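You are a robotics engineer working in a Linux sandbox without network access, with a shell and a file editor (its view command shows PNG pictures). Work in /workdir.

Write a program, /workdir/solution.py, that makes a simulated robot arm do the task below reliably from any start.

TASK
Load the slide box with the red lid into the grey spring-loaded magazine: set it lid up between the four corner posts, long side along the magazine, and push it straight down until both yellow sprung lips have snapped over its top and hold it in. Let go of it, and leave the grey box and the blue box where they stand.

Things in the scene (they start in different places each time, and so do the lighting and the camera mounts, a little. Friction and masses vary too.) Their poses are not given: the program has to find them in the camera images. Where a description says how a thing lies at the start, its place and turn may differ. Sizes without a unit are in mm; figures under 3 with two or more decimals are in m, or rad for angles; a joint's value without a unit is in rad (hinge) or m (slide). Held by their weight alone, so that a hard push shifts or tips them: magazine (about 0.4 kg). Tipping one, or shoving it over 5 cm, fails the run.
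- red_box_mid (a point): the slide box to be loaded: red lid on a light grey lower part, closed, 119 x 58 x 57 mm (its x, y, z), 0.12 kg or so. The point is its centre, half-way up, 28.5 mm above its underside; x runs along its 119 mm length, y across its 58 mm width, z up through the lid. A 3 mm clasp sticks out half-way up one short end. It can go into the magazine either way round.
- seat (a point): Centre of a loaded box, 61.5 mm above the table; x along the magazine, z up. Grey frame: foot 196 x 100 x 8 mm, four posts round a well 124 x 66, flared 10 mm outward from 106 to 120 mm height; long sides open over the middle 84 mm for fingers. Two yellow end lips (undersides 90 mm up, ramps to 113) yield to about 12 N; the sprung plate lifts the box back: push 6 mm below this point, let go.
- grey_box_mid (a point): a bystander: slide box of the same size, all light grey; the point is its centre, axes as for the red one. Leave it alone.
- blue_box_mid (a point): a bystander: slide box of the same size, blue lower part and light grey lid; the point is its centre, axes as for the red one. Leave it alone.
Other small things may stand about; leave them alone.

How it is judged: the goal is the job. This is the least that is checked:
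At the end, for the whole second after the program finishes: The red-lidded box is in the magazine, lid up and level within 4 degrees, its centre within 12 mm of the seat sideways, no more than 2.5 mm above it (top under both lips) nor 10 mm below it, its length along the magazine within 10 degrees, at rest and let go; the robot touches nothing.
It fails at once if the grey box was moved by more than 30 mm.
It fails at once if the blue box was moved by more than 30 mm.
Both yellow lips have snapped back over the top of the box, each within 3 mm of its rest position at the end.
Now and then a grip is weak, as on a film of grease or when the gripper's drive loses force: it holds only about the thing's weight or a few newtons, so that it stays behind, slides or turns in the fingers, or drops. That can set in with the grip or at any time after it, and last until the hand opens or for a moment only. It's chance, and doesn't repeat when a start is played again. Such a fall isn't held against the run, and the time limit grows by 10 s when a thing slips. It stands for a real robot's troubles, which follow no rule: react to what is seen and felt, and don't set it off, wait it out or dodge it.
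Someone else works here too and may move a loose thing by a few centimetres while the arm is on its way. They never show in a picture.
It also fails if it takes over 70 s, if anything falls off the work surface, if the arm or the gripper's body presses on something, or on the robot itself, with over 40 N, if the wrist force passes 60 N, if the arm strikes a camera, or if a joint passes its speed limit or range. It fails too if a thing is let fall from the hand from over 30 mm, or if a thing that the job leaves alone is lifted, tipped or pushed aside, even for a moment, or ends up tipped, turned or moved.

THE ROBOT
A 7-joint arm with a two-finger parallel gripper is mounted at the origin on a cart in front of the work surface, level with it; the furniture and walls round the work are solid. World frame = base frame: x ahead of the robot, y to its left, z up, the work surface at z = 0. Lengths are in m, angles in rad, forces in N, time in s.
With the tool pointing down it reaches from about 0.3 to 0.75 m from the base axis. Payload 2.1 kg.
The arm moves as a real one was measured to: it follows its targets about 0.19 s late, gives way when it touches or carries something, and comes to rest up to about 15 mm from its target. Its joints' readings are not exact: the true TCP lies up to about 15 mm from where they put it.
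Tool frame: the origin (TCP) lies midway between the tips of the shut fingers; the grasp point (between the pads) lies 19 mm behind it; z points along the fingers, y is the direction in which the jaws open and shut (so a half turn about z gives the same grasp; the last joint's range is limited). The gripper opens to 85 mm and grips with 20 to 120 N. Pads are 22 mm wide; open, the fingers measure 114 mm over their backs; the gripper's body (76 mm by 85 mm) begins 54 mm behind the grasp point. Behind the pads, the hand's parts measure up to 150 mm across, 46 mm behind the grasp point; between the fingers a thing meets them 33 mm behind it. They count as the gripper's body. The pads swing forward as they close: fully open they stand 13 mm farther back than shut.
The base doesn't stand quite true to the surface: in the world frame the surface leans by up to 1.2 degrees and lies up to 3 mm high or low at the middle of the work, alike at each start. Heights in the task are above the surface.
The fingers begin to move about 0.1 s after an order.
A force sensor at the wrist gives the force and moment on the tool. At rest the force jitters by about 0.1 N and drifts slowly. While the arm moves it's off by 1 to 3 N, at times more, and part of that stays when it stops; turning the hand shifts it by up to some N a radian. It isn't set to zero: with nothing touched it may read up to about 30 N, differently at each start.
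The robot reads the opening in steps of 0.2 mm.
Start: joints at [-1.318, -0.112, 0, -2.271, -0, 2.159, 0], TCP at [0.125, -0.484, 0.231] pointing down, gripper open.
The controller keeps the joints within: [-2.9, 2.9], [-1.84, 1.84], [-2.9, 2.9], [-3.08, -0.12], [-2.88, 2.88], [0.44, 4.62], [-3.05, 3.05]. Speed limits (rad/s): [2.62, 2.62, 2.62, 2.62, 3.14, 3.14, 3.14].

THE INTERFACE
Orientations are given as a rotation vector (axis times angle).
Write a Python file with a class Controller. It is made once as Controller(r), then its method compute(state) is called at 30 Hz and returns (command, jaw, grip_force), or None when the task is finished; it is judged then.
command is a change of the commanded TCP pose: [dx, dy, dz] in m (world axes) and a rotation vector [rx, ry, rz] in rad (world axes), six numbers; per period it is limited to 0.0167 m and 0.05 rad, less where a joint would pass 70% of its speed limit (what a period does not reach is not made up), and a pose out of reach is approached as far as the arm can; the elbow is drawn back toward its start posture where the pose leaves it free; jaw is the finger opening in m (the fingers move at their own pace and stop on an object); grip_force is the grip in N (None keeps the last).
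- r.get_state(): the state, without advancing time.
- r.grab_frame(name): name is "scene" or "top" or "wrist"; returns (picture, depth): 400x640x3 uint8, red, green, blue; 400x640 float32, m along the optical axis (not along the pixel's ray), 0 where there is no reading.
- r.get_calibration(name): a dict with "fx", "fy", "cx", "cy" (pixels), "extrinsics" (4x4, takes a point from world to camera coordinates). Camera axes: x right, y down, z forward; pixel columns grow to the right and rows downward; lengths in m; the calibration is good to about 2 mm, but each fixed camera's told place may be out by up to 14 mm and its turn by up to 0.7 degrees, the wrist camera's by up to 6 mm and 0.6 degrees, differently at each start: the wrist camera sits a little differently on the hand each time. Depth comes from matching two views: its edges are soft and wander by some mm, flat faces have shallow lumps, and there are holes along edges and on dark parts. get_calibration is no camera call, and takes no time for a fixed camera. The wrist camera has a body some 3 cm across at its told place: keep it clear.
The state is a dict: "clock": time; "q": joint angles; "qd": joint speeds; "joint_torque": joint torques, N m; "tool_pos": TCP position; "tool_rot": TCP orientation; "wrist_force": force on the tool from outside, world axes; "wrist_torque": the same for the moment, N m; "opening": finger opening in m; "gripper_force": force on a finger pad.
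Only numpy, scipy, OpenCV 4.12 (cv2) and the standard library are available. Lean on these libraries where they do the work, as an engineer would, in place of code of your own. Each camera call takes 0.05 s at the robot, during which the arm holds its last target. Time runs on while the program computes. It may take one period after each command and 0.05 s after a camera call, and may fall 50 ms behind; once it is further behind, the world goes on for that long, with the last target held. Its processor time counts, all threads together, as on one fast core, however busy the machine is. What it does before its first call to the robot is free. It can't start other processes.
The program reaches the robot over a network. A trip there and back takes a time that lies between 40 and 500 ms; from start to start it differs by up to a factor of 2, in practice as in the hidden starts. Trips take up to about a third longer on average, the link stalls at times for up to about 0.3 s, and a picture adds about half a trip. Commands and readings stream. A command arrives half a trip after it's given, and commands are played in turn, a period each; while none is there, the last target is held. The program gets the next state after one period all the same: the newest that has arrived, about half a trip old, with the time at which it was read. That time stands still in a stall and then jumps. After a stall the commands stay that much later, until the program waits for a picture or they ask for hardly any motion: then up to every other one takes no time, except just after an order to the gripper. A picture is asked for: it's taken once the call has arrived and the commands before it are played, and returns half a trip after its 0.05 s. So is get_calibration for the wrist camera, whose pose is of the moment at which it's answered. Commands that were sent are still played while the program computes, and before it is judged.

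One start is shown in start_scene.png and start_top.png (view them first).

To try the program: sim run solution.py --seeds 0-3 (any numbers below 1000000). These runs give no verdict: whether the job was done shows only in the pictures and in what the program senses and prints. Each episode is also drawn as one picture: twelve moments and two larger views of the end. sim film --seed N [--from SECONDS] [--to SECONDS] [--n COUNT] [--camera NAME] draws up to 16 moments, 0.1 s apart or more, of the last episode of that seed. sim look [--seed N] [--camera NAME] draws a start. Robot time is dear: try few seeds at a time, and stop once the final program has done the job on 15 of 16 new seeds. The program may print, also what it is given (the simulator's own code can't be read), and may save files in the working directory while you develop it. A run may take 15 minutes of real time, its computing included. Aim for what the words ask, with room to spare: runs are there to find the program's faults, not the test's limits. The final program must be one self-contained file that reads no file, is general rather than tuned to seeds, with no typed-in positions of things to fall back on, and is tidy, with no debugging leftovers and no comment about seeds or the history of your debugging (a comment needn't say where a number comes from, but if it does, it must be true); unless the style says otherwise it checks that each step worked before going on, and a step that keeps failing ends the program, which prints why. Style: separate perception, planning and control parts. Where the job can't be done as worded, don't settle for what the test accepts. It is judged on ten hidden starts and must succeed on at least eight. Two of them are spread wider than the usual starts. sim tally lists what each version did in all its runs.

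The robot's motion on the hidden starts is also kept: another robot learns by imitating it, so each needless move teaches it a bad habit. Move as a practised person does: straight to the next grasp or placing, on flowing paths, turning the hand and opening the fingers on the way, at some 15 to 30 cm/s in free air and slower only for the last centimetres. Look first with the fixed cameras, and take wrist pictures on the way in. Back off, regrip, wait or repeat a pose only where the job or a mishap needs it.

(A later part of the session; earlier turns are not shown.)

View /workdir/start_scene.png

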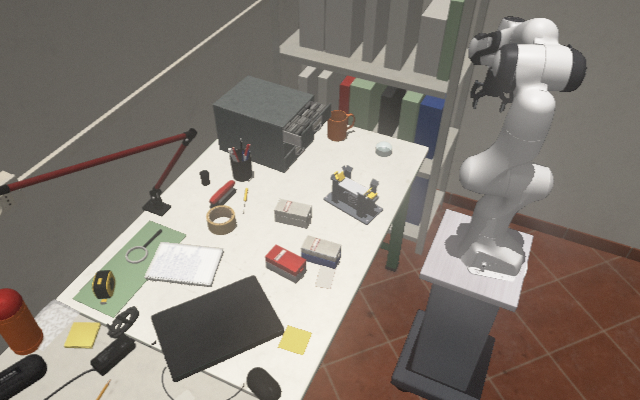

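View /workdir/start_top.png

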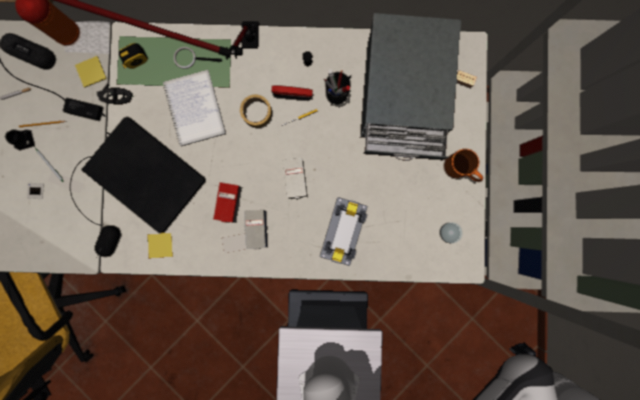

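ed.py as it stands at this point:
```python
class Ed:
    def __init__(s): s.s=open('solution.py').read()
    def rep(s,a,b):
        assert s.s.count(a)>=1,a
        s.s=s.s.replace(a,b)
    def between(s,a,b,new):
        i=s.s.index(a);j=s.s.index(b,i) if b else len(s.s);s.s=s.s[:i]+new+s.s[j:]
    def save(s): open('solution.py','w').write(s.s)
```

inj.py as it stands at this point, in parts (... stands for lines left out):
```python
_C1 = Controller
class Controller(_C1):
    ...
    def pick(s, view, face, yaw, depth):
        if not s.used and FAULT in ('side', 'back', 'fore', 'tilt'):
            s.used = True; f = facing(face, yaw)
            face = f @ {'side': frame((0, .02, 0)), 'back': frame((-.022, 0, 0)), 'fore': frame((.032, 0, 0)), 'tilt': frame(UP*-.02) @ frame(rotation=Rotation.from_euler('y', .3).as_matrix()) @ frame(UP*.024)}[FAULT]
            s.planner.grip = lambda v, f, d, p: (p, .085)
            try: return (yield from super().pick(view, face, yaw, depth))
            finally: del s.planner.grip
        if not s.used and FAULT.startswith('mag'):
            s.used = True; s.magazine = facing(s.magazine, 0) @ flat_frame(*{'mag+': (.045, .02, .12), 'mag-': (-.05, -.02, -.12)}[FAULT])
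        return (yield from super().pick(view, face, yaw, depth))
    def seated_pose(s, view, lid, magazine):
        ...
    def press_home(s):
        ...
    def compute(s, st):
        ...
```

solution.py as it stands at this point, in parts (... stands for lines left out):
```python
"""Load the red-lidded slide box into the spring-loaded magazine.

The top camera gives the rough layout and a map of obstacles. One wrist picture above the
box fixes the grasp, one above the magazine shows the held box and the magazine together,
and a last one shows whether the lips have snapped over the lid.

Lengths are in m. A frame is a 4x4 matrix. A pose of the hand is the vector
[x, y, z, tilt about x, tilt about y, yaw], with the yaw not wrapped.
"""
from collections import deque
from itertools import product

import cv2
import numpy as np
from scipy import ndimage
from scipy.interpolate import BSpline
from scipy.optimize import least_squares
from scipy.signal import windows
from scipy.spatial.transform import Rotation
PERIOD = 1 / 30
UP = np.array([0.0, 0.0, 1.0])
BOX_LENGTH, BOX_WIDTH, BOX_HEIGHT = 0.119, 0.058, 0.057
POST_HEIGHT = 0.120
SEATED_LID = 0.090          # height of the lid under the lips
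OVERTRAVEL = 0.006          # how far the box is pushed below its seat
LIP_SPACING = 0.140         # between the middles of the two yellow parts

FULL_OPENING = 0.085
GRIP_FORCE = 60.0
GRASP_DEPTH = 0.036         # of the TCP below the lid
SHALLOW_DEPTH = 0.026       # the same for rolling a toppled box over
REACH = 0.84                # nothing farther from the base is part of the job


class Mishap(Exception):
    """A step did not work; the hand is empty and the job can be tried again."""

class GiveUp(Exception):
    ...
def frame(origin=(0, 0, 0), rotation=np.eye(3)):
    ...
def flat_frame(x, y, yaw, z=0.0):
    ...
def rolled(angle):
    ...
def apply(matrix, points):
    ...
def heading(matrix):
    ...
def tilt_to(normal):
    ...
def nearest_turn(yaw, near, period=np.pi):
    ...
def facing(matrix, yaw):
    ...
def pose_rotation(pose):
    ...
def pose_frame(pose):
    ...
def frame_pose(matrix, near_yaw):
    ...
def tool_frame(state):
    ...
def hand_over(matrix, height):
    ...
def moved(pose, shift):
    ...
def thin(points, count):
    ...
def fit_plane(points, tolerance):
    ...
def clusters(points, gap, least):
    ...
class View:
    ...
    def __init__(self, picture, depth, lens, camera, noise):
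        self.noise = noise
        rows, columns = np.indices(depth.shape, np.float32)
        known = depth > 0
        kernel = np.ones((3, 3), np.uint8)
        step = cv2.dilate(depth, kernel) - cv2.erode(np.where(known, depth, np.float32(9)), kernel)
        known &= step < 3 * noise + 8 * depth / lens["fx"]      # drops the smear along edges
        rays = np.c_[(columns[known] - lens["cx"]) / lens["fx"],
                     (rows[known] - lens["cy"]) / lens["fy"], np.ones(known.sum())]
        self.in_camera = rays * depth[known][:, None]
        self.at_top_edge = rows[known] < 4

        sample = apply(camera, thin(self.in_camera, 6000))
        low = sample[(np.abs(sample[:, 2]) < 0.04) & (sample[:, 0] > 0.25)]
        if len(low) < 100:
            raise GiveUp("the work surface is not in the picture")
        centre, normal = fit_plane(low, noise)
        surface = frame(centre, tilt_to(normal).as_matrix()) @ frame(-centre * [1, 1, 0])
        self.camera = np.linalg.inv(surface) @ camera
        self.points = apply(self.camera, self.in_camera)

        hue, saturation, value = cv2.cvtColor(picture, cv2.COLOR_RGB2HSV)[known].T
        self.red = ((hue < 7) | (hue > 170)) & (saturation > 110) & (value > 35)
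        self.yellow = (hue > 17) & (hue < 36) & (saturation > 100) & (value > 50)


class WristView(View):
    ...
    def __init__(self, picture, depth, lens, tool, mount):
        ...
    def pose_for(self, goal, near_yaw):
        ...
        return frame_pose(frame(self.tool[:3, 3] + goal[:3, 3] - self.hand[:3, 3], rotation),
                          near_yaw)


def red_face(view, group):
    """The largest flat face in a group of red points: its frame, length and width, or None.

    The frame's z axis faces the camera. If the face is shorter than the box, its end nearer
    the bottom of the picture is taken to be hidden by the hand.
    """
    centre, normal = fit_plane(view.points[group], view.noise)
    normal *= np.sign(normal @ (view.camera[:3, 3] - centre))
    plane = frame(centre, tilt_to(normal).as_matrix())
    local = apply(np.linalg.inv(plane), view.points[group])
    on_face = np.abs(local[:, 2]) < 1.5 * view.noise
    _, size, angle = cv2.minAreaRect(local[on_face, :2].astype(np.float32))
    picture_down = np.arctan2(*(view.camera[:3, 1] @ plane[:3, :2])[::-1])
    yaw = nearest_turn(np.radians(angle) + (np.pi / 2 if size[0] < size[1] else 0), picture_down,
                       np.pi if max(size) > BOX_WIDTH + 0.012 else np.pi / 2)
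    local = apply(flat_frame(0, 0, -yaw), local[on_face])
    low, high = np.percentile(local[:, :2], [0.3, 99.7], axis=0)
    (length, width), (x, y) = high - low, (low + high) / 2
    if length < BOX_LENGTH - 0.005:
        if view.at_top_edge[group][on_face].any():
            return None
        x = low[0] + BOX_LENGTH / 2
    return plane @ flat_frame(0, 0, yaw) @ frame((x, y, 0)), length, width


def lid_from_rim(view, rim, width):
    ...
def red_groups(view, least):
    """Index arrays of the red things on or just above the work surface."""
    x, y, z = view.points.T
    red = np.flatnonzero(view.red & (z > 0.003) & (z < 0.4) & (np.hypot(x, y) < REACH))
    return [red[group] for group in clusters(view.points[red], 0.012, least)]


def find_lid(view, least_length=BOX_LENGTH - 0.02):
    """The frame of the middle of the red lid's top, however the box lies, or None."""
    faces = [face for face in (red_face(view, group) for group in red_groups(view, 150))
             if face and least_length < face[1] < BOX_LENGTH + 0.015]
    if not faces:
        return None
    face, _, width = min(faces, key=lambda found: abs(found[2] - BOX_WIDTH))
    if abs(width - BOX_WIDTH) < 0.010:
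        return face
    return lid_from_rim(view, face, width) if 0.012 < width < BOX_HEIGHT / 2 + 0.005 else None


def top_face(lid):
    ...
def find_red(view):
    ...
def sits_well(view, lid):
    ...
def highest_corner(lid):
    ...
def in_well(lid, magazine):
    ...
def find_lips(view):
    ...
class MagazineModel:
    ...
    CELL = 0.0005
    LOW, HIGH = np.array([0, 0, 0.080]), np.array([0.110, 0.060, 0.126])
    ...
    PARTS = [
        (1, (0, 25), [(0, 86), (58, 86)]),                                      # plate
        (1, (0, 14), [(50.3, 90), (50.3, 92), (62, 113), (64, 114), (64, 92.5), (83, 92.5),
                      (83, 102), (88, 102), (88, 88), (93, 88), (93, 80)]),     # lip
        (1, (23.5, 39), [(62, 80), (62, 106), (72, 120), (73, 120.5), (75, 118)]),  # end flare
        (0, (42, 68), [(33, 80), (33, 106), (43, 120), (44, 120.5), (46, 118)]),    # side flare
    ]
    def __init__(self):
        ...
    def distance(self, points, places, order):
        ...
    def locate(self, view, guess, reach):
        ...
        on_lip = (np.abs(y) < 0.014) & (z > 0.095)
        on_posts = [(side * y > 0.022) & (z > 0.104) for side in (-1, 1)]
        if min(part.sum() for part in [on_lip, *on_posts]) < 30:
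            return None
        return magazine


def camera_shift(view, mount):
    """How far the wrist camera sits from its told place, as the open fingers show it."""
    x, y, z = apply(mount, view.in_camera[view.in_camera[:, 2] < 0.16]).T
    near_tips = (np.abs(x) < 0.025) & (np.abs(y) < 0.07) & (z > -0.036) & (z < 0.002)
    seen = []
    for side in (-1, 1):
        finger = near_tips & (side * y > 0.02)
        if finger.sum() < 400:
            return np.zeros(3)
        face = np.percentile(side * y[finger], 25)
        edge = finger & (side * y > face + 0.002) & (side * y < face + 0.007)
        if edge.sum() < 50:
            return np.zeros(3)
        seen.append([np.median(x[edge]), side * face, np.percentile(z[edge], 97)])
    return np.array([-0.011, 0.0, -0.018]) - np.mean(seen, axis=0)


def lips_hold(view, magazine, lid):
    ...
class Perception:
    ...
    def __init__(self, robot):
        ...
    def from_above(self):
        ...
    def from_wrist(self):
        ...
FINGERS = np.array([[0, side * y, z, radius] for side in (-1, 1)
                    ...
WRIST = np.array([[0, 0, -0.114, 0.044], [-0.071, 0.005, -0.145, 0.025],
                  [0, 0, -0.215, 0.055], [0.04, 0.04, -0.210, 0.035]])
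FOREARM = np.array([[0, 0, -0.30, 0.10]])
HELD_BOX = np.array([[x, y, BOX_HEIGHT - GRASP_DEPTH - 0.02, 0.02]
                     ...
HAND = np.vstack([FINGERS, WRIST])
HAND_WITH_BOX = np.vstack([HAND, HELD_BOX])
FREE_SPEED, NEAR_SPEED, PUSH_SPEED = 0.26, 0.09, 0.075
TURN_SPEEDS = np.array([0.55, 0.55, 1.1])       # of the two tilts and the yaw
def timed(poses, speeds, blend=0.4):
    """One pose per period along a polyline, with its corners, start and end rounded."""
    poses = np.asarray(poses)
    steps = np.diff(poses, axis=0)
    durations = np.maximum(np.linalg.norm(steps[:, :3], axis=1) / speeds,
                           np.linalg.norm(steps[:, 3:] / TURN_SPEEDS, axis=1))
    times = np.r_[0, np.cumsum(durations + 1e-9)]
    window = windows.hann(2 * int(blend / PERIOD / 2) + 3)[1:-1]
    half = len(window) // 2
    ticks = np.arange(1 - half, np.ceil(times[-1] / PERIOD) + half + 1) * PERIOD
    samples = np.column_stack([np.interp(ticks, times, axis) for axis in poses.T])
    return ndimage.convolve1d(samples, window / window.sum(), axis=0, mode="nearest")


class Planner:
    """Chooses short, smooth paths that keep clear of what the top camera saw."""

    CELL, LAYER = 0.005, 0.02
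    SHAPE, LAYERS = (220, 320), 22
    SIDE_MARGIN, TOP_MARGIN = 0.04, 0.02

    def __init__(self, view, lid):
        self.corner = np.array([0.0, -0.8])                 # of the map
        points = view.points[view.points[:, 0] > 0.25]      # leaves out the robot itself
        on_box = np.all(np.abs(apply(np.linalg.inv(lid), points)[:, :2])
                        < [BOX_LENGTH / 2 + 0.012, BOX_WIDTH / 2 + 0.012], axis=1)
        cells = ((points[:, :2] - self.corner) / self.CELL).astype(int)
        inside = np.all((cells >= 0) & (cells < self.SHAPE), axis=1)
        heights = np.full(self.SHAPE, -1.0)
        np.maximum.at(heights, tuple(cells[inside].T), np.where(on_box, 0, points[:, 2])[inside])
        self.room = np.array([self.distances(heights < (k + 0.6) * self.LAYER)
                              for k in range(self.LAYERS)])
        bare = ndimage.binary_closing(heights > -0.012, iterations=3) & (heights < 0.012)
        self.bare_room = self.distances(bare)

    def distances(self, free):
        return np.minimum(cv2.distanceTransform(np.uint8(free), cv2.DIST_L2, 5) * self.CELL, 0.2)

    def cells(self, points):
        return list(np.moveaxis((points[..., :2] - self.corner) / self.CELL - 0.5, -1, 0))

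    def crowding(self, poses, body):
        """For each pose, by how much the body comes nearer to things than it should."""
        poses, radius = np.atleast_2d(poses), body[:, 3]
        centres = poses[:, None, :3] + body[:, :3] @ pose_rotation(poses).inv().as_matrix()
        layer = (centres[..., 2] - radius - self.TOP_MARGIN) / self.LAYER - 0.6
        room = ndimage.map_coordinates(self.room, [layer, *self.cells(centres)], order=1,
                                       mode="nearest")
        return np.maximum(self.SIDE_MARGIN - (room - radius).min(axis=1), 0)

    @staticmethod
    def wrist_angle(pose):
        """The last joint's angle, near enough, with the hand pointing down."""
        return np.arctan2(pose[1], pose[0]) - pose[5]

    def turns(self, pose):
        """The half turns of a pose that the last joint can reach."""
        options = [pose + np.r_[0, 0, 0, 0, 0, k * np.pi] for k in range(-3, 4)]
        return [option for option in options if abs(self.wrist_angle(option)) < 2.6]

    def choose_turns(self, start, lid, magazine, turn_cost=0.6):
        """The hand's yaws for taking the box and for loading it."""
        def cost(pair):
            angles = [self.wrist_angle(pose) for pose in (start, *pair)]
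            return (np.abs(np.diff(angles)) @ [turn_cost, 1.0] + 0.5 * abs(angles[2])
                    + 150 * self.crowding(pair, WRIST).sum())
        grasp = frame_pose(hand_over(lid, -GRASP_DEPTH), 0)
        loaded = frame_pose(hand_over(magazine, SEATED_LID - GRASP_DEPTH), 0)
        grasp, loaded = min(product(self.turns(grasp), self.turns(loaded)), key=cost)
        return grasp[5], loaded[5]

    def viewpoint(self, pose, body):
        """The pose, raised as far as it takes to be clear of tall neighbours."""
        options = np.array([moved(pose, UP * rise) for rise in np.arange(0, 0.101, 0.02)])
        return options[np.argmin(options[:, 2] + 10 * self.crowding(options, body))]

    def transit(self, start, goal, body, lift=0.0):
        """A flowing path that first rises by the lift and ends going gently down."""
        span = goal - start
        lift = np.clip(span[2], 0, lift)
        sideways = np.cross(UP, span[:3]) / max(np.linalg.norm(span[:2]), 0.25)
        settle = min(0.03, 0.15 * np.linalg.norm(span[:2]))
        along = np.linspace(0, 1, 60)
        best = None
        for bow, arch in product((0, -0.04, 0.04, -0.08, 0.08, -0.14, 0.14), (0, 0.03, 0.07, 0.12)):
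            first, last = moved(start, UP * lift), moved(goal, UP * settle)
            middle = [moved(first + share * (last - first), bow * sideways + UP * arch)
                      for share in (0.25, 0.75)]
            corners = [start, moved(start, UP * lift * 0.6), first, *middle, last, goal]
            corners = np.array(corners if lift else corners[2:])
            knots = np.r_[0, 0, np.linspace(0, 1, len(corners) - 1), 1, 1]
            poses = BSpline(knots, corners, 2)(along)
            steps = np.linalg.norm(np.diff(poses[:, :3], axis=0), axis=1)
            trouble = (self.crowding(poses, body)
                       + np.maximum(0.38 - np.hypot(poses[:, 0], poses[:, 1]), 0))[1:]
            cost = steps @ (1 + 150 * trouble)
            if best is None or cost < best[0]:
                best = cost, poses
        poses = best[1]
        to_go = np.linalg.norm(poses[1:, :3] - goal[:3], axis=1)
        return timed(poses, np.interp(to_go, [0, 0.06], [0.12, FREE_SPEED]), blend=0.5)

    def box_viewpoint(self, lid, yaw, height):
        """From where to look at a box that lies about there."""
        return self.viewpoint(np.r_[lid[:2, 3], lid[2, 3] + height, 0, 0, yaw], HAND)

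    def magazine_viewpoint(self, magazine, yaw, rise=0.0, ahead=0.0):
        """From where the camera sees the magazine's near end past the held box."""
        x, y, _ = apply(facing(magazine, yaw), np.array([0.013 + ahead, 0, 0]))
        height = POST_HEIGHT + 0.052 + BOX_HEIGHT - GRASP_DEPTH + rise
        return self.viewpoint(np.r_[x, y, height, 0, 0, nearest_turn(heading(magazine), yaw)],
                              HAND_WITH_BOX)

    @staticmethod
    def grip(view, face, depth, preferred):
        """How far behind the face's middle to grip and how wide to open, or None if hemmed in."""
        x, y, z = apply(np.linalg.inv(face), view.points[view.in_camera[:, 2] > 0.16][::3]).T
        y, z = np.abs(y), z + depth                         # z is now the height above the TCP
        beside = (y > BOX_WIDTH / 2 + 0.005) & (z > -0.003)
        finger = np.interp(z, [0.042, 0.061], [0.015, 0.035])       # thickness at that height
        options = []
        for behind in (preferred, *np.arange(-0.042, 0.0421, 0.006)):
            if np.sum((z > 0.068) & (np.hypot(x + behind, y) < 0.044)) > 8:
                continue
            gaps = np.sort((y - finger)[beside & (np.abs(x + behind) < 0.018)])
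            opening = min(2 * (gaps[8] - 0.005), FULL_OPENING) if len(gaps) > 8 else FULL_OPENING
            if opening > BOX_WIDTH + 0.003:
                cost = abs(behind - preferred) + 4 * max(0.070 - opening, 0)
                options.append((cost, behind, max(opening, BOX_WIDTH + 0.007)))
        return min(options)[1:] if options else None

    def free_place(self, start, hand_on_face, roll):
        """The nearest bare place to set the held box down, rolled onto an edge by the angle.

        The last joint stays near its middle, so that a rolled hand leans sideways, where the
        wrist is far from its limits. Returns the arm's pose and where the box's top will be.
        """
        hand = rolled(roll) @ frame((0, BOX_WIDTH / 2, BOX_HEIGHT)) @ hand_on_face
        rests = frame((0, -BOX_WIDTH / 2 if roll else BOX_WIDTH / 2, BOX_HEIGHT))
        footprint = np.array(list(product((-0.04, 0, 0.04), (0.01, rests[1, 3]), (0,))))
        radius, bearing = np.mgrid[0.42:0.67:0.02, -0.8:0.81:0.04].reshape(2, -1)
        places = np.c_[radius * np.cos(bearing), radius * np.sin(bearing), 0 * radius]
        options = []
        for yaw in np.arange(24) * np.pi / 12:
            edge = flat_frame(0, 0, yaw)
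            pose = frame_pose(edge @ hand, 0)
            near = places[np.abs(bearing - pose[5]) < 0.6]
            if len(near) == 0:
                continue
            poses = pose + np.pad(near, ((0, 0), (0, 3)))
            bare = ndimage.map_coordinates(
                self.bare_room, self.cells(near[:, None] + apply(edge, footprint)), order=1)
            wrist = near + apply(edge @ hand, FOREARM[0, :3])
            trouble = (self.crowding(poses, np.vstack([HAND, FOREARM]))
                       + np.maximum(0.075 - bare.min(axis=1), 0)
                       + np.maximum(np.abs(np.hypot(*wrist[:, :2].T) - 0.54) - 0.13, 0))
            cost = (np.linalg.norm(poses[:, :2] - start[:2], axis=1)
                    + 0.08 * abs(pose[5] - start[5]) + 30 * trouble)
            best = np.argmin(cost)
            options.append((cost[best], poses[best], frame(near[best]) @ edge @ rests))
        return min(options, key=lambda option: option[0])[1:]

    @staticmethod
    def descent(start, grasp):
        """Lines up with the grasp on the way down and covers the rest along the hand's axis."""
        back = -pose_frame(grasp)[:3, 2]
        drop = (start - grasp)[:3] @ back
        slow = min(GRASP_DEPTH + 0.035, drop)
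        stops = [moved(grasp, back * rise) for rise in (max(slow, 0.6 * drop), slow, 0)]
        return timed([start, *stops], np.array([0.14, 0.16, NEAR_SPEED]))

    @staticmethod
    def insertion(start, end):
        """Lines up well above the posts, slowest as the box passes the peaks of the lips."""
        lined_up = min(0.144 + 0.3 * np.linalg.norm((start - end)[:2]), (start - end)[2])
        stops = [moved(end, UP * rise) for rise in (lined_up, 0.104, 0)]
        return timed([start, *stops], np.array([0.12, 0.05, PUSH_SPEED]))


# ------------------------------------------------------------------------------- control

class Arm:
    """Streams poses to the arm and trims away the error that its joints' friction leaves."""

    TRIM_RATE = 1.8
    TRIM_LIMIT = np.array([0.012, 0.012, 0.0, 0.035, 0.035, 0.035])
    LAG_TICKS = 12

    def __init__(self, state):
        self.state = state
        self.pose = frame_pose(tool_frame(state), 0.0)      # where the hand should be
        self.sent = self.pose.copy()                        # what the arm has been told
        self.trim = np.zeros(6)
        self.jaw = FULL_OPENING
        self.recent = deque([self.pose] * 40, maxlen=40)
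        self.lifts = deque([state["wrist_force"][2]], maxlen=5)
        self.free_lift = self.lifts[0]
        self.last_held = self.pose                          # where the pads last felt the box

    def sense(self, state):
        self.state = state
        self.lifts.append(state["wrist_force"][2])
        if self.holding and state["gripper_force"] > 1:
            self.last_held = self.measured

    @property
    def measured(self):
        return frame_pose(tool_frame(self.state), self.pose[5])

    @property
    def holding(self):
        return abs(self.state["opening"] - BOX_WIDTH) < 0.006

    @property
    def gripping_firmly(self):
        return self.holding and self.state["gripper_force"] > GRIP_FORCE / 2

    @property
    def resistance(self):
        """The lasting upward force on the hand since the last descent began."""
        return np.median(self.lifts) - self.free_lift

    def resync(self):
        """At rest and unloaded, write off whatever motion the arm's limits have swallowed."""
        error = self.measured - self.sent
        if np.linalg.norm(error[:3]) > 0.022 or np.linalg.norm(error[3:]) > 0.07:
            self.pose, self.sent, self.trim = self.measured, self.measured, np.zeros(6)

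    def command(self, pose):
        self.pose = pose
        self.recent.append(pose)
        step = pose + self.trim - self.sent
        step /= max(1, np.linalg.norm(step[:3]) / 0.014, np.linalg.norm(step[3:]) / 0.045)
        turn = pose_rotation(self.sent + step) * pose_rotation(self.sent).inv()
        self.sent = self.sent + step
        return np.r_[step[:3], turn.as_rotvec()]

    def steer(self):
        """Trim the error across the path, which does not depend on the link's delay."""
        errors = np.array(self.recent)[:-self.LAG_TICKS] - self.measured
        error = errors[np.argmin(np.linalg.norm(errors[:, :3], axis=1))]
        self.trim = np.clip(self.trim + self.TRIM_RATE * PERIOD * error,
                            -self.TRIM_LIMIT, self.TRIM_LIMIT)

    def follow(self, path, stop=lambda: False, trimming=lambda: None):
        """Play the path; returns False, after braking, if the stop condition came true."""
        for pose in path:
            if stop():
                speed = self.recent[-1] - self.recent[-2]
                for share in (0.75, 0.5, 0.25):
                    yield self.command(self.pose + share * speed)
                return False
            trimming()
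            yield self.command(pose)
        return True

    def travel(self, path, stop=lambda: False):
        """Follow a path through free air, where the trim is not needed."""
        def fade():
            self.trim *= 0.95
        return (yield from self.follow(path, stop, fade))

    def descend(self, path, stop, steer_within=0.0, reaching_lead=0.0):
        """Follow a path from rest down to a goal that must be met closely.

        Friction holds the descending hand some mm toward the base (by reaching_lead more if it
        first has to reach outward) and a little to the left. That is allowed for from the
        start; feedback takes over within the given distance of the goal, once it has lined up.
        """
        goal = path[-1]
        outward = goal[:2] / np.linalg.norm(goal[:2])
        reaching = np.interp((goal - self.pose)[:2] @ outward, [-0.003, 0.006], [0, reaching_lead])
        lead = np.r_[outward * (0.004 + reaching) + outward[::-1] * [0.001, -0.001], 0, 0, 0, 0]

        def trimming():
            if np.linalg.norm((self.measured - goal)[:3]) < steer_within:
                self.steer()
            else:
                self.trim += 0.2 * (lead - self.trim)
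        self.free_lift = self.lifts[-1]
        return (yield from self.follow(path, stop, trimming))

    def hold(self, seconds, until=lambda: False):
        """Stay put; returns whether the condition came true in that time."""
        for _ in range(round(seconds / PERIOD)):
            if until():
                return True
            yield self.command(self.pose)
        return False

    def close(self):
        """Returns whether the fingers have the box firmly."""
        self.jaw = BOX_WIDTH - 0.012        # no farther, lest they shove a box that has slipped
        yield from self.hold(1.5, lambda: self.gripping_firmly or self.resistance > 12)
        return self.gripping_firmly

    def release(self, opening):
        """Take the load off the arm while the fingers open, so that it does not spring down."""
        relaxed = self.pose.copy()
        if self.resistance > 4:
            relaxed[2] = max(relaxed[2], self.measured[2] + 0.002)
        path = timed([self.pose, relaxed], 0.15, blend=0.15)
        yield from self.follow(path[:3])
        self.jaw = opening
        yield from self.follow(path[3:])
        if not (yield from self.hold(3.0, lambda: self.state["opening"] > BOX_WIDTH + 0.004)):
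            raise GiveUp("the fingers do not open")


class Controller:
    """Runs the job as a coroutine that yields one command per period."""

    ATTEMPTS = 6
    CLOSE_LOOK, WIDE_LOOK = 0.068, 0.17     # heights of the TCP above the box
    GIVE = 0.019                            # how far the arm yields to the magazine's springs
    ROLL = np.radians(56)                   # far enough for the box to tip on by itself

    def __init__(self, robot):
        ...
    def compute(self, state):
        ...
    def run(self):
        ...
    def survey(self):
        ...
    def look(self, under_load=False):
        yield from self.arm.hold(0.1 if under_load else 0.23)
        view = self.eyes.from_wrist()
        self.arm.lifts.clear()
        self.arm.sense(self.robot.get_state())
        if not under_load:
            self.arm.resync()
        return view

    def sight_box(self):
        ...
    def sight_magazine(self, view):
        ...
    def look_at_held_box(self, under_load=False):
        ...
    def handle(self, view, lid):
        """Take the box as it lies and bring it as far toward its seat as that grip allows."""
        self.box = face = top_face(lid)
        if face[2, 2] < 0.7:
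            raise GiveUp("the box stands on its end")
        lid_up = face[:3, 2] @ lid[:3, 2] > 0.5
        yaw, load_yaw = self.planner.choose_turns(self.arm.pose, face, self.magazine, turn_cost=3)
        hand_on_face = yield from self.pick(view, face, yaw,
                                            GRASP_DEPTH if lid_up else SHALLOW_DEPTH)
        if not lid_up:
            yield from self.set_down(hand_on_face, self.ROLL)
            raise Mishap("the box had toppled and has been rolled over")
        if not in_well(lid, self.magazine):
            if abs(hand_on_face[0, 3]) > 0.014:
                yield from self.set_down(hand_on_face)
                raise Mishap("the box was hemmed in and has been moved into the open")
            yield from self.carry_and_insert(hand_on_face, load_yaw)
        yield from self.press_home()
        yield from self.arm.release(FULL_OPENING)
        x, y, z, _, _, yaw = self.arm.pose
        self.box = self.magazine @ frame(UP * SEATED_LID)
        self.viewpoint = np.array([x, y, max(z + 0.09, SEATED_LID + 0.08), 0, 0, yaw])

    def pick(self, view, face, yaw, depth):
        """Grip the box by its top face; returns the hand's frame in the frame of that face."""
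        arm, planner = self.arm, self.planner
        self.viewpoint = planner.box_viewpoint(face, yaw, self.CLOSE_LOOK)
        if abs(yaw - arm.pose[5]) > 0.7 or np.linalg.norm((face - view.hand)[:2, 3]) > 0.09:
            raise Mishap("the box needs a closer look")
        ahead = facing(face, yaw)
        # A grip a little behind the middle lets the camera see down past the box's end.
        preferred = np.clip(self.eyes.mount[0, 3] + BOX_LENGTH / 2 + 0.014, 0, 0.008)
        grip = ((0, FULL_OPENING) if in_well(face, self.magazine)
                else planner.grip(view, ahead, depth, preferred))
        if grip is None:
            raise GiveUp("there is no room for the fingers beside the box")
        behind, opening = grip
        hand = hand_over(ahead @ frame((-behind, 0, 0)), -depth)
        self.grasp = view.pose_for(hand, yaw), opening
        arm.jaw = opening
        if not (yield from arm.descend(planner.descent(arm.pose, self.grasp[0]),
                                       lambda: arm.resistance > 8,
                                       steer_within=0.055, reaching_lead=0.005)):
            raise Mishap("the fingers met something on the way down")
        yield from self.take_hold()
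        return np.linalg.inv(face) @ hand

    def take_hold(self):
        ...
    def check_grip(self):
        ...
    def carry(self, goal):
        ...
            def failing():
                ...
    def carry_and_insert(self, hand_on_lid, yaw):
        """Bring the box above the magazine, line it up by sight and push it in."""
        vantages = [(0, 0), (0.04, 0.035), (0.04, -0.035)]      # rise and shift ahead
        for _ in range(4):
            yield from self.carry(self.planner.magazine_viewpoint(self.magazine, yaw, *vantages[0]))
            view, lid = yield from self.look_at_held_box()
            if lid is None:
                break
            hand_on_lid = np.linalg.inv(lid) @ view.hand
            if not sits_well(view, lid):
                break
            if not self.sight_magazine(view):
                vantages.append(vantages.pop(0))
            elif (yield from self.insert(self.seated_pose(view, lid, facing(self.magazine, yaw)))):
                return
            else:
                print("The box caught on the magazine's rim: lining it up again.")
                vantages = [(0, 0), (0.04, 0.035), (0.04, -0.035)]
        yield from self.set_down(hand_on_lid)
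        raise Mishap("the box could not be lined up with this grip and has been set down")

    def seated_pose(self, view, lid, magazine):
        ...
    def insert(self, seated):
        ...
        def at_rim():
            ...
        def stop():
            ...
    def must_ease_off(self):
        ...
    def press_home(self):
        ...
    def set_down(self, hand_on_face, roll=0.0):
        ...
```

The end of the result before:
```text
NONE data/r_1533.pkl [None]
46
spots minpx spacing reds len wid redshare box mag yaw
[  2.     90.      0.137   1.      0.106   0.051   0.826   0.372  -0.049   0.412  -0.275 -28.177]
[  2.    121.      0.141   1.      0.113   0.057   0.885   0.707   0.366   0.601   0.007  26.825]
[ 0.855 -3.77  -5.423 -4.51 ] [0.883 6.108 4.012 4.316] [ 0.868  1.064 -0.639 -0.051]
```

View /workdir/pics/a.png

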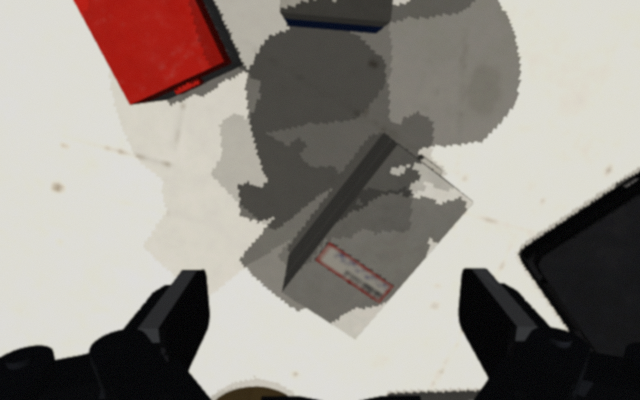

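```bash
cd /workdir; python3 - <<'EOF'
from ed import Ed
e=Ed()
e.rep("        self.at_top_edge = rows[known] < 4\n","        self.rows = rows[known] / len(depth)                    # 0 at the top, 1 at the bottom\n")
e.rep('''    The frame's z axis faces the camera. If the face is shorter than the box, its end nearer
    the bottom of the picture is taken to be hidden by the hand.''','''    The frame's z axis faces the camera. If the face is shorter than the box, one end is taken
    to be beyond the top of the picture or else hidden by the hand at the bottom.''')
e.rep('''    if length < BOX_LENGTH - 0.005:
        if view.at_top_edge[group][on_face].any():
            return None
        x = low[0] + BOX_LENGTH / 2
''','''    if length < BOX_LENGTH - 3 * view.noise:
        rows = view.rows[group][on_face]
        if rows.min() > 0.01:
            x = low[0] + BOX_LENGTH / 2
        elif rows.max() < 0.85:
            x = high[0] - BOX_LENGTH / 2
        else:
            return None
''')
e.rep("least_length=BOX_LENGTH - 0.02)","least_length=0.08)")
e.rep("abs(width - BOX_WIDTH) < 0.010","abs(width - BOX_WIDTH) < 0.007 + 2 * view.noise")
e.rep("    return np.array([-0.011, 0.0, -0.018]) - np.mean(seen, axis=0)","    return FINGER_MARK - np.mean(seen, axis=0)")
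e.rep("def camera_shift(","# Where the open fingertips' near edges appear, in the tool frame, if the camera sits as told.\nFINGER_MARK = np.array([-0.012, 0.0, -0.018])\n\n\ndef camera_shift(")
e.between("    @staticmethod\n    def grip(","    def free_place",'''    @staticmethod
    def grip(view, face, depths, preferred):
        """A grip that misses the neighbours, or None if the box is hemmed in.

        Returns how far behind the face's middle it lies, its depth and the opening for it.
        """
        x, y, z = apply(np.linalg.inv(face), view.points[view.in_camera[:, 2] > 0.16][::3]).T
        close_by = (np.hypot(x, y) < 0.11) & (z > -max(depths) - 0.003)
        x, y, z = x[close_by], np.abs(y[close_by]), z[close_by]
        options = []
        for depth, behind in product(depths, (preferred, *np.arange(-0.042, 0.0421, 0.006))):
            height = z + depth                              # above the TCP
            if np.sum((height > 0.068) & (np.hypot(x + behind, y) < 0.044)) > 8:
                continue                                    # in the way of the gripper's body
            beside = (y > BOX_WIDTH / 2 + 0.005) & (height > -0.003) & (np.abs(x + behind) < 0.018)
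            finger = np.interp(height[beside], [0.042, 0.061], [0.015, 0.035])      # thickness
            gaps = np.sort(y[beside] - finger)
            opening = min(2 * (gaps[8] - 0.005), FULL_OPENING) if len(gaps) > 8 else FULL_OPENING
            if opening > BOX_WIDTH + 0.003:
                cost = abs(behind - preferred) + 4 * max(0.070 - opening, 0) - depth
                options.append((cost, behind, depth, max(opening, BOX_WIDTH + 0.007)))
        return min(options)[1:] if options else None

''')
e.rep('''        hand_on_face = yield from self.pick(view, face, yaw,
                                            GRASP_DEPTH if lid_up else SHALLOW_DEPTH)
''','''        depths = (GRASP_DEPTH, SHALLOW_DEPTH) if lid_up else (SHALLOW_DEPTH,)
        hand_on_face = yield from self.pick(view, face, yaw, depths)
''')
e.rep("def pick(self, view, face, yaw, depth):","def pick(self, view, face, yaw, depths):")
e.rep('''((0, FULL_OPENING) if in_well(face, self.magazine)
                else planner.grip(view, ahead, depth, preferred))''','''((0, GRASP_DEPTH, FULL_OPENING) if in_well(face, self.magazine)
                else planner.grip(view, ahead, depths, preferred))''')
e.rep("        behind, opening = grip\n","        behind, depth, opening = grip\n")
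e.rep("# the same for rolling a toppled box over","# the same, to clear a low neighbour or to roll a toppled box over")
e.rep('''        vantages = [(0, 0), (0.04, 0.035), (0.04, -0.035)]      # rise and shift ahead
        for _ in range(4):
            yield from self.carry(self.planner.magazine_viewpoint(self.magazine, yaw, *vantages[0]))
''','''        misses = 0
        for _ in range(4):
            rise, ahead = self.VANTAGES[misses]
            yield from self.carry(self.planner.magazine_viewpoint(self.magazine, yaw, rise, ahead))
''')
e.rep("vantages.append(vantages.pop(0))","misses += 1")
e.rep("vantages = [(0, 0), (0.04, 0.035), (0.04, -0.035)]\n","misses = 0\n")
e.rep("    GIVE = 0.019 ","    VANTAGES = ((0, 0), (0.04, 0.035), (0.04, -0.035), (0.1, 0))    # for the magazine: up, ahead\n    GIVE = 0.019 ")
e.rep("def magazine_viewpoint(self, magazine, yaw, rise=0.0, ahead=0.0)","def magazine_viewpoint(self, magazine, yaw, rise, ahead)")
e.rep('''        self.arm.lifts.clear()
        self.arm.sense(self.robot.get_state())
''','''        self.arm.sense(self.robot.get_state(), after_pause=True)
''')
e.rep('''    def sense(self, state):
        self.state = state
''','''    def sense(self, state, after_pause=False):
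        self.state = state
        if after_pause:
            self.lifts.clear()
''')
e.rep("self.lifts","self.upward_forces");e.rep("self.free_lift","self.force_zero")
e.rep('''box fixes the grasp, one above the magazine shows the held box and the magazine together,
and a last one shows whether the lips have snapped over the lid.
''','''box fixes the grasp, one above the magazine shows the held box and the magazine together,
one at the end of the push shows the lid's depth, and a last one shows whether the lips have
snapped over the lid. A box that slips is found again, rolled lid up if need be, and retaken.
''')
e.rep('''

class Controller:''','''

# ---------------------------------------------------------------------------------- task

class Controller:''')
e.save()
EOF
sed -i 's/lambda v, f, d, p: (p, .085)/lambda v, f, d, p: (p, d[0], .085)/' inj.py; sed -n 310,735p solution.py; awk 'length>100{print FILENAME": "FNR}' solution.py
```

```bash
cd /workdir; cat > off4.py <<'E'
import pickle,glob,time
from solution import *
np.set_printoptions(precision=3,suppress=True,linewidth=200)
G=[];C=[]
for f in sorted(glob.glob('data/r_*.pkl')):
    if '1533' in f: continue
    D=pickle.load(open(f,'rb'));n,(im,d),a,b,i=D['pics'][0];c=D['cal']['top']
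    v=View(im,d,c,np.linalg.inv(c['extrinsics']),.005);lid=find_lid(v);assert lid is not None and find_lips(v) is not None
    n,(im,d),a,b,i=D['pics'][1];w=WristView(im,d,D['cal']['wrist'],tool_frame(b),D['mount2']);l=facing(find_lid(w),heading(w.hand));t=time.process_time()
    g=Planner.grip(w,l,(.036,.026),.003);G.append((*g,time.process_time()-t))
    if g!=(.003,.036,.085): print(f,g)
    # least height of the carried box's underside over the top-camera map, within 15 mm sideways
    if int(f[7:11])>2500 and D['goal'] is not None and len(D['pics'])==5:
        sh=(D['goal'][:2]-find_lips(v)[:2,3]);pts=v.points[(v.points[:,2]>.03)&(v.points[:,0]>.3)&(v.points[:,0]<.9)&(abs(v.points[:,1])<.45)].copy()
        pts=pts[~np.all(abs(apply(np.linalg.inv(lid),pts)[:,:2])<[.072,.042],axis=1)];pts[:,:2]+=sh;best=(9,0)
        for x in D['log'][D['pics'][1][4]:D['pics'][2][4]]:
            if x[0]['gripper_force']<1 or x[4][2]<.03: continue
            q=apply(np.linalg.inv(flat_frame(*x[4][:2],x[4][5])),pts);dz=np.maximum(x[4][2]-.021-q[:,2],0);dd=np.maximum(abs(q[:,:2])-[.06,.029],0)
            best=min(best,(np.sqrt((dd**2).sum(1)+dz**2).min(),x[4][2]))
        C.append(best[0])
print(np.array(G).max(0),len(G));print('carry clearance',np.array(C))
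E
OMP_NUM_THREADS=1 python3 off4.py
```

```text
        empty = np.ones(np.round((self.HIGH - self.LOW) / self.CELL).astype(int) + 1, bool)
        for axis, span, outline in self.PARTS:
            line = np.vstack([np.linspace(a, b, 300) for a, b in zip(outline, outline[1:])])
            for offset in np.arange(span[0], span[1] + 0.1, 0.5):
                points = np.insert(line, axis, offset, axis=1) / 1000
                empty[tuple(np.round((points - self.LOW) / self.CELL).astype(int).T)] = False
        self.grid = (ndimage.distance_transform_edt(empty) * self.CELL).astype(np.float32)

    def distance(self, points, places, order):
        """Distances of the points from the model at each place (x, y, yaw)."""
        x, y, yaw = places.T[:, :, None]
        dx, dy = points[:, 0] - x, points[:, 1] - y
        cos, sin = np.cos(yaw), np.sin(yaw)
        local = np.broadcast_arrays(np.abs(cos * dx + sin * dy), np.abs(cos * dy - sin * dx),
                                    points[:, 2] - self.LOW[2])
        return ndimage.map_coordinates(self.grid, np.divide(local, self.CELL), order=order,
                                       mode="nearest")

    def locate(self, view, guess, reach):
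        """The magazine's frame, sought within reach of the guess, or None."""
        start = np.r_[guess[:2, 3], heading(guess)]
        points = view.points[~view.red & (np.abs(view.points[:, 2] - 0.103) < 0.02)]
        points = points[np.all(np.abs(apply(np.linalg.inv(guess), points)[:, :2])
                               < self.HIGH[:2] + reach, axis=1)]
        if len(points) < 800:
            return None
        shifts = np.arange(-reach, reach + 1e-6, 0.005)
        places = start + list(product(shifts, shifts, np.radians([-14, -7, 0, 7, 14])))
        misfit = np.minimum(self.distance(thin(points, 110), places, 0), 0.006).mean(axis=1)
        points = thin(points, 1500)
        fits = [least_squares(lambda place: self.distance(points, place[None], 1)[0], place,
                              loss="cauchy", f_scale=0.001, x_scale=[0.001, 0.001, 0.02],
                              ftol=1e-4, max_nfev=25)
                for place in places[np.argsort(misfit)[:2]]]
        fit = min(fits, key=lambda result: result.cost)
        magazine = flat_frame(*fit.x)
        _, y, z = apply(np.linalg.inv(magazine), points[fit.fun < 0.0015]).T
        on_lip = (np.abs(y) < 0.014) & (z > 0.095)
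        on_posts = [(side * y > 0.022) & (z > 0.104) for side in (-1, 1)]
        if min(part.sum() for part in [on_lip, *on_posts]) < 30:
            return None
        return magazine


# Where the open fingertips' near edges appear, in the tool frame, if the camera sits as told.
FINGER_MARK = np.array([-0.012, 0.0, -0.018])


def camera_shift(view, mount):
    """How far the wrist camera sits from its told place, as the open fingers show it."""
    x, y, z = apply(mount, view.in_camera[view.in_camera[:, 2] < 0.16]).T
    near_tips = (np.abs(x) < 0.025) & (np.abs(y) < 0.07) & (z > -0.036) & (z < 0.002)
    seen = []
    for side in (-1, 1):
        finger = near_tips & (side * y > 0.02)
        if finger.sum() < 400:
            return np.zeros(3)
        face = np.percentile(side * y[finger], 25)
        edge = finger & (side * y > face + 0.002) & (side * y < face + 0.007)
        if edge.sum() < 50:
            return np.zeros(3)
        seen.append([np.median(x[edge]), side * face, np.percentile(z[edge], 97)])
    return FINGER_MARK - np.mean(seen, axis=0)


def lips_hold(view, magazine, lid):
    """Whether the lid lies under both lips, and both have sprung back over it."""
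    x, _, z = apply(np.linalg.inv(magazine), view.points[view.yellow]).T
    over_lid = (z > SEATED_LID + 0.004) & (z < POST_HEIGHT) & (np.abs(x) < 0.056)
    return (highest_corner(lid) < SEATED_LID + 0.003
            and all(np.sum(over_lid & (side * x > 0.04)) > 30 for side in (-1, 1)))


class Perception:
    """Takes the pictures and keeps the wrist camera's calibration."""

    def __init__(self, robot):
        self.model = MagazineModel()
        self.robot = robot
        self.lens = robot.get_calibration("wrist")
        self.mount = np.linalg.inv(self.lens["extrinsics"] @ tool_frame(robot.get_state()))
        self.mount_checked = False

    def from_above(self):
        lens = self.robot.get_calibration("top")
        return View(*self.robot.grab_frame("top"), lens, np.linalg.inv(lens["extrinsics"]), 0.005)

    def from_wrist(self):
        """A view from the resting hand. The first one also corrects the camera's place."""
        picture, depth = self.robot.grab_frame("wrist")
        view = WristView(picture, depth, self.lens, tool_frame(self.robot.get_state()), self.mount)
        if not self.mount_checked:
            self.mount[:3, 3] += np.clip(camera_shift(view, self.mount), -0.007, 0.007)
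            view.hand = view.camera @ np.linalg.inv(self.mount)
            self.mount_checked = True
        return view


# ------------------------------------------------------------------------------ planning

# Spheres round the hand and the held box, in the tool frame: x, y, z, radius.
FINGERS = np.array([[0, side * y, z, radius] for side in (-1, 1)
                    for y, z, radius in ((0.042, -0.021, 0.016), (0.052, -0.079, 0.024))])
WRIST = np.array([[0, 0, -0.114, 0.044], [-0.071, 0.005, -0.145, 0.025],
                  [0, 0, -0.215, 0.055], [0.04, 0.04, -0.210, 0.035]])
FOREARM = np.array([[0, 0, -0.30, 0.10]])
HELD_BOX = np.array([[x, y, BOX_HEIGHT - GRASP_DEPTH - 0.02, 0.02]
                     for x, y in product((-0.044, 0, 0.044), (-0.014, 0.014))])
HAND = np.vstack([FINGERS, WRIST])
HAND_WITH_BOX = np.vstack([HAND, HELD_BOX])

FREE_SPEED, NEAR_SPEED, PUSH_SPEED = 0.26, 0.09, 0.075
TURN_SPEEDS = np.array([0.55, 0.55, 1.1])       # of the two tilts and the yaw


def timed(poses, speeds, blend=0.4):
    """One pose per period along a polyline, with its corners, start and end rounded."""
    poses = np.asarray(poses)
    steps = np.diff(poses, axis=0)
    durations = np.maximum(np.linalg.norm(steps[:, :3], axis=1) / speeds,
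                           np.linalg.norm(steps[:, 3:] / TURN_SPEEDS, axis=1))
    times = np.r_[0, np.cumsum(durations + 1e-9)]
    window = windows.hann(2 * int(blend / PERIOD / 2) + 3)[1:-1]
    half = len(window) // 2
    ticks = np.arange(1 - half, np.ceil(times[-1] / PERIOD) + half + 1) * PERIOD
    samples = np.column_stack([np.interp(ticks, times, axis) for axis in poses.T])
    return ndimage.convolve1d(samples, window / window.sum(), axis=0, mode="nearest")


class Planner:
    """Chooses short, smooth paths that keep clear of what the top camera saw."""

    CELL, LAYER = 0.005, 0.02
    SHAPE, LAYERS = (220, 320), 22
    SIDE_MARGIN, TOP_MARGIN = 0.04, 0.02

    def __init__(self, view, lid):
        self.corner = np.array([0.0, -0.8])                 # of the map
        points = view.points[view.points[:, 0] > 0.25]      # leaves out the robot itself
        on_box = np.all(np.abs(apply(np.linalg.inv(lid), points)[:, :2])
                        < [BOX_LENGTH / 2 + 0.012, BOX_WIDTH / 2 + 0.012], axis=1)
        cells = ((points[:, :2] - self.corner) / self.CELL).astype(int)
        inside = np.all((cells >= 0) & (cells < self.SHAPE), axis=1)
        heights = np.full(self.SHAPE, -1.0)
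        np.maximum.at(heights, tuple(cells[inside].T), np.where(on_box, 0, points[:, 2])[inside])
        self.room = np.array([self.distances(heights < (k + 0.6) * self.LAYER)
                              for k in range(self.LAYERS)])
        bare = ndimage.binary_closing(heights > -0.012, iterations=3) & (heights < 0.012)
        self.bare_room = self.distances(bare)

    def distances(self, free):
        return np.minimum(cv2.distanceTransform(np.uint8(free), cv2.DIST_L2, 5) * self.CELL, 0.2)

    def cells(self, points):
        return list(np.moveaxis((points[..., :2] - self.corner) / self.CELL - 0.5, -1, 0))

    def crowding(self, poses, body):
        """For each pose, by how much the body comes nearer to things than it should."""
        poses, radius = np.atleast_2d(poses), body[:, 3]
        centres = poses[:, None, :3] + body[:, :3] @ pose_rotation(poses).inv().as_matrix()
        layer = (centres[..., 2] - radius - self.TOP_MARGIN) / self.LAYER - 0.6
        room = ndimage.map_coordinates(self.room, [layer, *self.cells(centres)], order=1,
                                       mode="nearest")
        return np.maximum(self.SIDE_MARGIN - (room - radius).min(axis=1), 0)

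    @staticmethod
    def wrist_angle(pose):
        """The last joint's angle, near enough, with the hand pointing down."""
        return np.arctan2(pose[1], pose[0]) - pose[5]

    def turns(self, pose):
        """The half turns of a pose that the last joint can reach."""
        options = [pose + np.r_[0, 0, 0, 0, 0, k * np.pi] for k in range(-3, 4)]
        return [option for option in options if abs(self.wrist_angle(option)) < 2.6]

    def choose_turns(self, start, lid, magazine, turn_cost=0.6):
        """The hand's yaws for taking the box and for loading it."""
        def cost(pair):
            angles = [self.wrist_angle(pose) for pose in (start, *pair)]
            return (np.abs(np.diff(angles)) @ [turn_cost, 1.0] + 0.5 * abs(angles[2])
                    + 150 * self.crowding(pair, WRIST).sum())
        grasp = frame_pose(hand_over(lid, -GRASP_DEPTH), 0)
        loaded = frame_pose(hand_over(magazine, SEATED_LID - GRASP_DEPTH), 0)
        grasp, loaded = min(product(self.turns(grasp), self.turns(loaded)), key=cost)
        return grasp[5], loaded[5]

    def viewpoint(self, pose, body):
        """The pose, raised as far as it takes to be clear of tall neighbours."""
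        options = np.array([moved(pose, UP * rise) for rise in np.arange(0, 0.101, 0.02)])
        return options[np.argmin(options[:, 2] + 10 * self.crowding(options, body))]

    def transit(self, start, goal, body, lift=0.0):
        """A flowing path that first rises by the lift and ends going gently down."""
        span = goal - start
        lift = np.clip(span[2], 0, lift)
        sideways = np.cross(UP, span[:3]) / max(np.linalg.norm(span[:2]), 0.25)
        settle = min(0.03, 0.15 * np.linalg.norm(span[:2]))
        along = np.linspace(0, 1, 60)
        best = None
        for bow, arch in product((0, -0.04, 0.04, -0.08, 0.08, -0.14, 0.14), (0, 0.03, 0.07, 0.12)):
            first, last = moved(start, UP * lift), moved(goal, UP * settle)
            middle = [moved(first + share * (last - first), bow * sideways + UP * arch)
                      for share in (0.25, 0.75)]
            corners = [start, moved(start, UP * lift * 0.6), first, *middle, last, goal]
            corners = np.array(corners if lift else corners[2:])
            knots = np.r_[0, 0, np.linspace(0, 1, len(corners) - 1), 1, 1]
            poses = BSpline(knots, corners, 2)(along)
            steps = np.linalg.norm(np.diff(poses[:, :3], axis=0), axis=1)
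            trouble = (self.crowding(poses, body)
                       + np.maximum(0.38 - np.hypot(poses[:, 0], poses[:, 1]), 0))[1:]
            cost = steps @ (1 + 150 * trouble)
            if best is None or cost < best[0]:
                best = cost, poses
        poses = best[1]
        to_go = np.linalg.norm(poses[1:, :3] - goal[:3], axis=1)
        return timed(poses, np.interp(to_go, [0, 0.06], [0.12, FREE_SPEED]), blend=0.5)

    def box_viewpoint(self, lid, yaw, height):
        """From where to look at a box that lies about there."""
        return self.viewpoint(np.r_[lid[:2, 3], lid[2, 3] + height, 0, 0, yaw], HAND)

    def magazine_viewpoint(self, magazine, yaw, rise, ahead):
        """From where the camera sees the magazine's near end past the held box."""
        x, y, _ = apply(facing(magazine, yaw), np.array([0.013 + ahead, 0, 0]))
        height = POST_HEIGHT + 0.052 + BOX_HEIGHT - GRASP_DEPTH + rise
        return self.viewpoint(np.r_[x, y, height, 0, 0, nearest_turn(heading(magazine), yaw)],
                              HAND_WITH_BOX)

    @staticmethod
    def grip(view, face, depths, preferred):
        """A grip that misses the neighbours, or None if the box is hemmed in.

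        Returns how far behind the face's middle it lies, its depth and the opening for it.
        """
        x, y, z = apply(np.linalg.inv(face), view.points[view.in_camera[:, 2] > 0.16][::3]).T
        close_by = (np.hypot(x, y) < 0.11) & (z > -max(depths) - 0.003)
        x, y, z = x[close_by], np.abs(y[close_by]), z[close_by]
        options = []
        for depth, behind in product(depths, (preferred, *np.arange(-0.042, 0.0421, 0.006))):
            height = z + depth                              # above the TCP
            if np.sum((height > 0.068) & (np.hypot(x + behind, y) < 0.044)) > 8:
                continue                                    # in the way of the gripper's body
            beside = (y > BOX_WIDTH / 2 + 0.005) & (height > -0.003) & (np.abs(x + behind) < 0.018)
            finger = np.interp(height[beside], [0.042, 0.061], [0.015, 0.035])      # thickness
            gaps = np.sort(y[beside] - finger)
            opening = min(2 * (gaps[8] - 0.005), FULL_OPENING) if len(gaps) > 8 else FULL_OPENING
            if opening > BOX_WIDTH + 0.003:
                cost = abs(behind - preferred) + 4 * max(0.070 - opening, 0) - depth
                options.append((cost, behind, depth, max(opening, BOX_WIDTH + 0.007)))
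        return min(options)[1:] if options else None

    def free_place(self, start, hand_on_face, roll):
        """The nearest bare place to set the held box down, rolled onto an edge by the angle.

        The last joint stays near its middle, so that a rolled hand leans sideways, where the
        wrist is far from its limits. Returns the arm's pose and where the box's top will be.
        """
        hand = rolled(roll) @ frame((0, BOX_WIDTH / 2, BOX_HEIGHT)) @ hand_on_face
        rests = frame((0, -BOX_WIDTH / 2 if roll else BOX_WIDTH / 2, BOX_HEIGHT))
        footprint = np.array(list(product((-0.04, 0, 0.04), (0.01, rests[1, 3]), (0,))))
        radius, bearing = np.mgrid[0.42:0.67:0.02, -0.8:0.81:0.04].reshape(2, -1)
        places = np.c_[radius * np.cos(bearing), radius * np.sin(bearing), 0 * radius]
        options = []
        for yaw in np.arange(24) * np.pi / 12:
            edge = flat_frame(0, 0, yaw)
            pose = frame_pose(edge @ hand, 0)
            near = places[np.abs(bearing - pose[5]) < 0.6]
            if len(near) == 0:
                continue
            poses = pose + np.pad(near, ((0, 0), (0, 3)))
            bare = ndimage.map_coordinates(
                self.bare_room, self.cells(near[:, None] + apply(edge, footprint)), order=1)
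            wrist = near + apply(edge @ hand, FOREARM[0, :3])
            trouble = (self.crowding(poses, np.vstack([HAND, FOREARM]))
                       + np.maximum(0.075 - bare.min(axis=1), 0)
                       + np.maximum(np.abs(np.hypot(*wrist[:, :2].T) - 0.54) - 0.13, 0))
            cost = (np.linalg.norm(poses[:, :2] - start[:2], axis=1)
                    + 0.08 * abs(pose[5] - start[5]) + 30 * trouble)
            best = np.argmin(cost)
            options.append((cost[best], poses[best], frame(near[best]) @ edge @ rests))
        return min(options, key=lambda option: option[0])[1:]

    @staticmethod
    def descent(start, grasp):
        """Lines up with the grasp on the way down and covers the rest along the hand's axis."""
        back = -pose_frame(grasp)[:3, 2]
        drop = (start - grasp)[:3] @ back
        slow = min(GRASP_DEPTH + 0.035, drop)
        stops = [moved(grasp, back * rise) for rise in (max(slow, 0.6 * drop), slow, 0)]
        return timed([start, *stops], np.array([0.14, 0.16, NEAR_SPEED]))

    @staticmethod
    def insertion(start, end):
        """Lines up well above the posts, slowest as the box passes the peaks of the lips."""
        lined_up = min(0.144 + 0.3 * np.linalg.norm((start - end)[:2]), (start - end)[2])
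        stops = [moved(end, UP * rise) for rise in (lined_up, 0.104, 0)]
        return timed([start, *stops], np.array([0.12, 0.05, PUSH_SPEED]))


# ------------------------------------------------------------------------------- control

class Arm:
    """Streams poses to the arm and trims away the error that its joints' friction leaves."""

    TRIM_RATE = 1.8
    TRIM_LIMIT = np.array([0.012, 0.012, 0.0, 0.035, 0.035, 0.035])
    LAG_TICKS = 12

    def __init__(self, state):
        self.state = state
        self.pose = frame_pose(tool_frame(state), 0.0)      # where the hand should be
        self.sent = self.pose.copy()                        # what the arm has been told
        self.trim = np.zeros(6)
        self.jaw = FULL_OPENING
        self.recent = deque([self.pose] * 40, maxlen=40)
        self.upward_forces = deque([state["wrist_force"][2]], maxlen=5)
        self.force_zero = self.upward_forces[0]
        self.last_held = self.pose                          # where the pads last felt the box

    def sense(self, state, after_pause=False):
        self.state = state
        if after_pause:
            self.upward_forces.clear()
        self.upward_forces.append(state["wrist_force"][2])
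        if self.holding and state["gripper_force"] > 1:
            self.last_held = self.measured

    @property
    def measured(self):
        return frame_pose(tool_frame(self.state), self.pose[5])

    @property
    def holding(self):
        return abs(self.state["opening"] - BOX_WIDTH) < 0.006

    @property
    def gripping_firmly(self):
        return self.holding and self.state["gripper_force"] > GRIP_FORCE / 2

    @property
    def resistance(self):
        """The lasting upward force on the hand since the last descent began."""
        return np.median(self.upward_forces) - self.force_zero

    def resync(self):
        """At rest and unloaded, write off whatever motion the arm's limits have swallowed."""
        error = self.measured - self.sent
        if np.linalg.norm(error[:3]) > 0.022 or np.linalg.norm(error[3:]) > 0.07:
            self.pose, self.sent, self.trim = self.measured, self.measured, np.zeros(6)

    def command(self, pose):
        self.pose = pose
        self.recent.append(pose)
        step = pose + self.trim - self.sent
        step /= max(1, np.linalg.norm(step[:3]) / 0.014, np.linalg.norm(step[3:]) / 0.045)
        turn = pose_rotation(self.sent + step) * pose_rotation(self.sent).inv()
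        self.sent = self.sent + step
        return np.r_[step[:3], turn.as_rotvec()]

    def steer(self):
        """Trim the error across the path, which does not depend on the link's delay."""
        errors = np.array(self.recent)[:-self.LAG_TICKS] - self.measured
        error = errors[np.argmin(np.linalg.norm(errors[:, :3], axis=1))]
        self.trim = np.clip(self.trim + self.TRIM_RATE * PERIOD * error,
                            -self.TRIM_LIMIT, self.TRIM_LIMIT)

    def follow(self, path, stop=lambda: False, trimming=lambda: None):
        """Play the path; returns False, after braking, if the stop condition came true."""
        for pose in path:
            if stop():
                speed = self.recent[-1] - self.recent[-2]
                for share in (0.75, 0.5, 0.25):
                    yield self.command(self.pose + share * speed)
                return False
            trimming()
            yield self.command(pose)
        return True

    def travel(self, path, stop=lambda: False):
        """Follow a path through free air, where the trim is not needed."""
        def fade():
            self.trim *= 0.95
        return (yield from self.follow(path, stop, fade))

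    def descend(self, path, stop, steer_within=0.0, reaching_lead=0.0):
        """Follow a path from rest down to a goal that must be met closely.

        Friction holds the descending hand some mm toward the base (by reaching_lead more if it
        first has to reach outward) and a little to the left. That is allowed for from the
        start; feedback takes over within the given distance of the goal, once it has lined up.
        """
        goal = path[-1]
        outward = goal[:2] / np.linalg.norm(goal[:2])
        reaching = np.interp((goal - self.pose)[:2] @ outward, [-0.003, 0.006], [0, reaching_lead])
        lead = np.r_[outward * (0.004 + reaching) + outward[::-1] * [0.001, -0.001], 0, 0, 0, 0]

        def trimming():
            if np.linalg.norm((self.measured - goal)[:3]) < steer_within:
                self.steer()
            else:
                self.trim += 0.2 * (lead - self.trim)
        self.force_zero = self.upward_forces[-1]
        return (yield from self.follow(path, stop, trimming))

    def hold(self, seconds, until=lambda: False):
        """Stay put; returns whether the condition came true in that time."""
        for _ in range(round(seconds / PERIOD)):
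            if until():
                return True
            yield self.command(self.pose)
        return False

    def close(self):
        """Returns whether the fingers have the box firmly."""
        self.jaw = BOX_WIDTH - 0.012        # no farther, lest they shove a box that has slipped
        yield from self.hold(1.5, lambda: self.gripping_firmly or self.resistance > 12)
        return self.gripping_firmly

    def release(self, opening):
        """Take the load off the arm while the fingers open, so that it does not spring down."""
        relaxed = self.pose.copy()
        if self.resistance > 4:
            relaxed[2] = max(relaxed[2], self.measured[2] + 0.002)
        path = timed([self.pose, relaxed], 0.15, blend=0.15)
        yield from self.follow(path[:3])
        self.jaw = opening
```

```text
data/r_1921.pkl (np.float64(-0.024000000000000007), 0.036, 0.065)
[0.003 0.036 0.085 0.023] 55
carry clearance [0.026 0.028]
```

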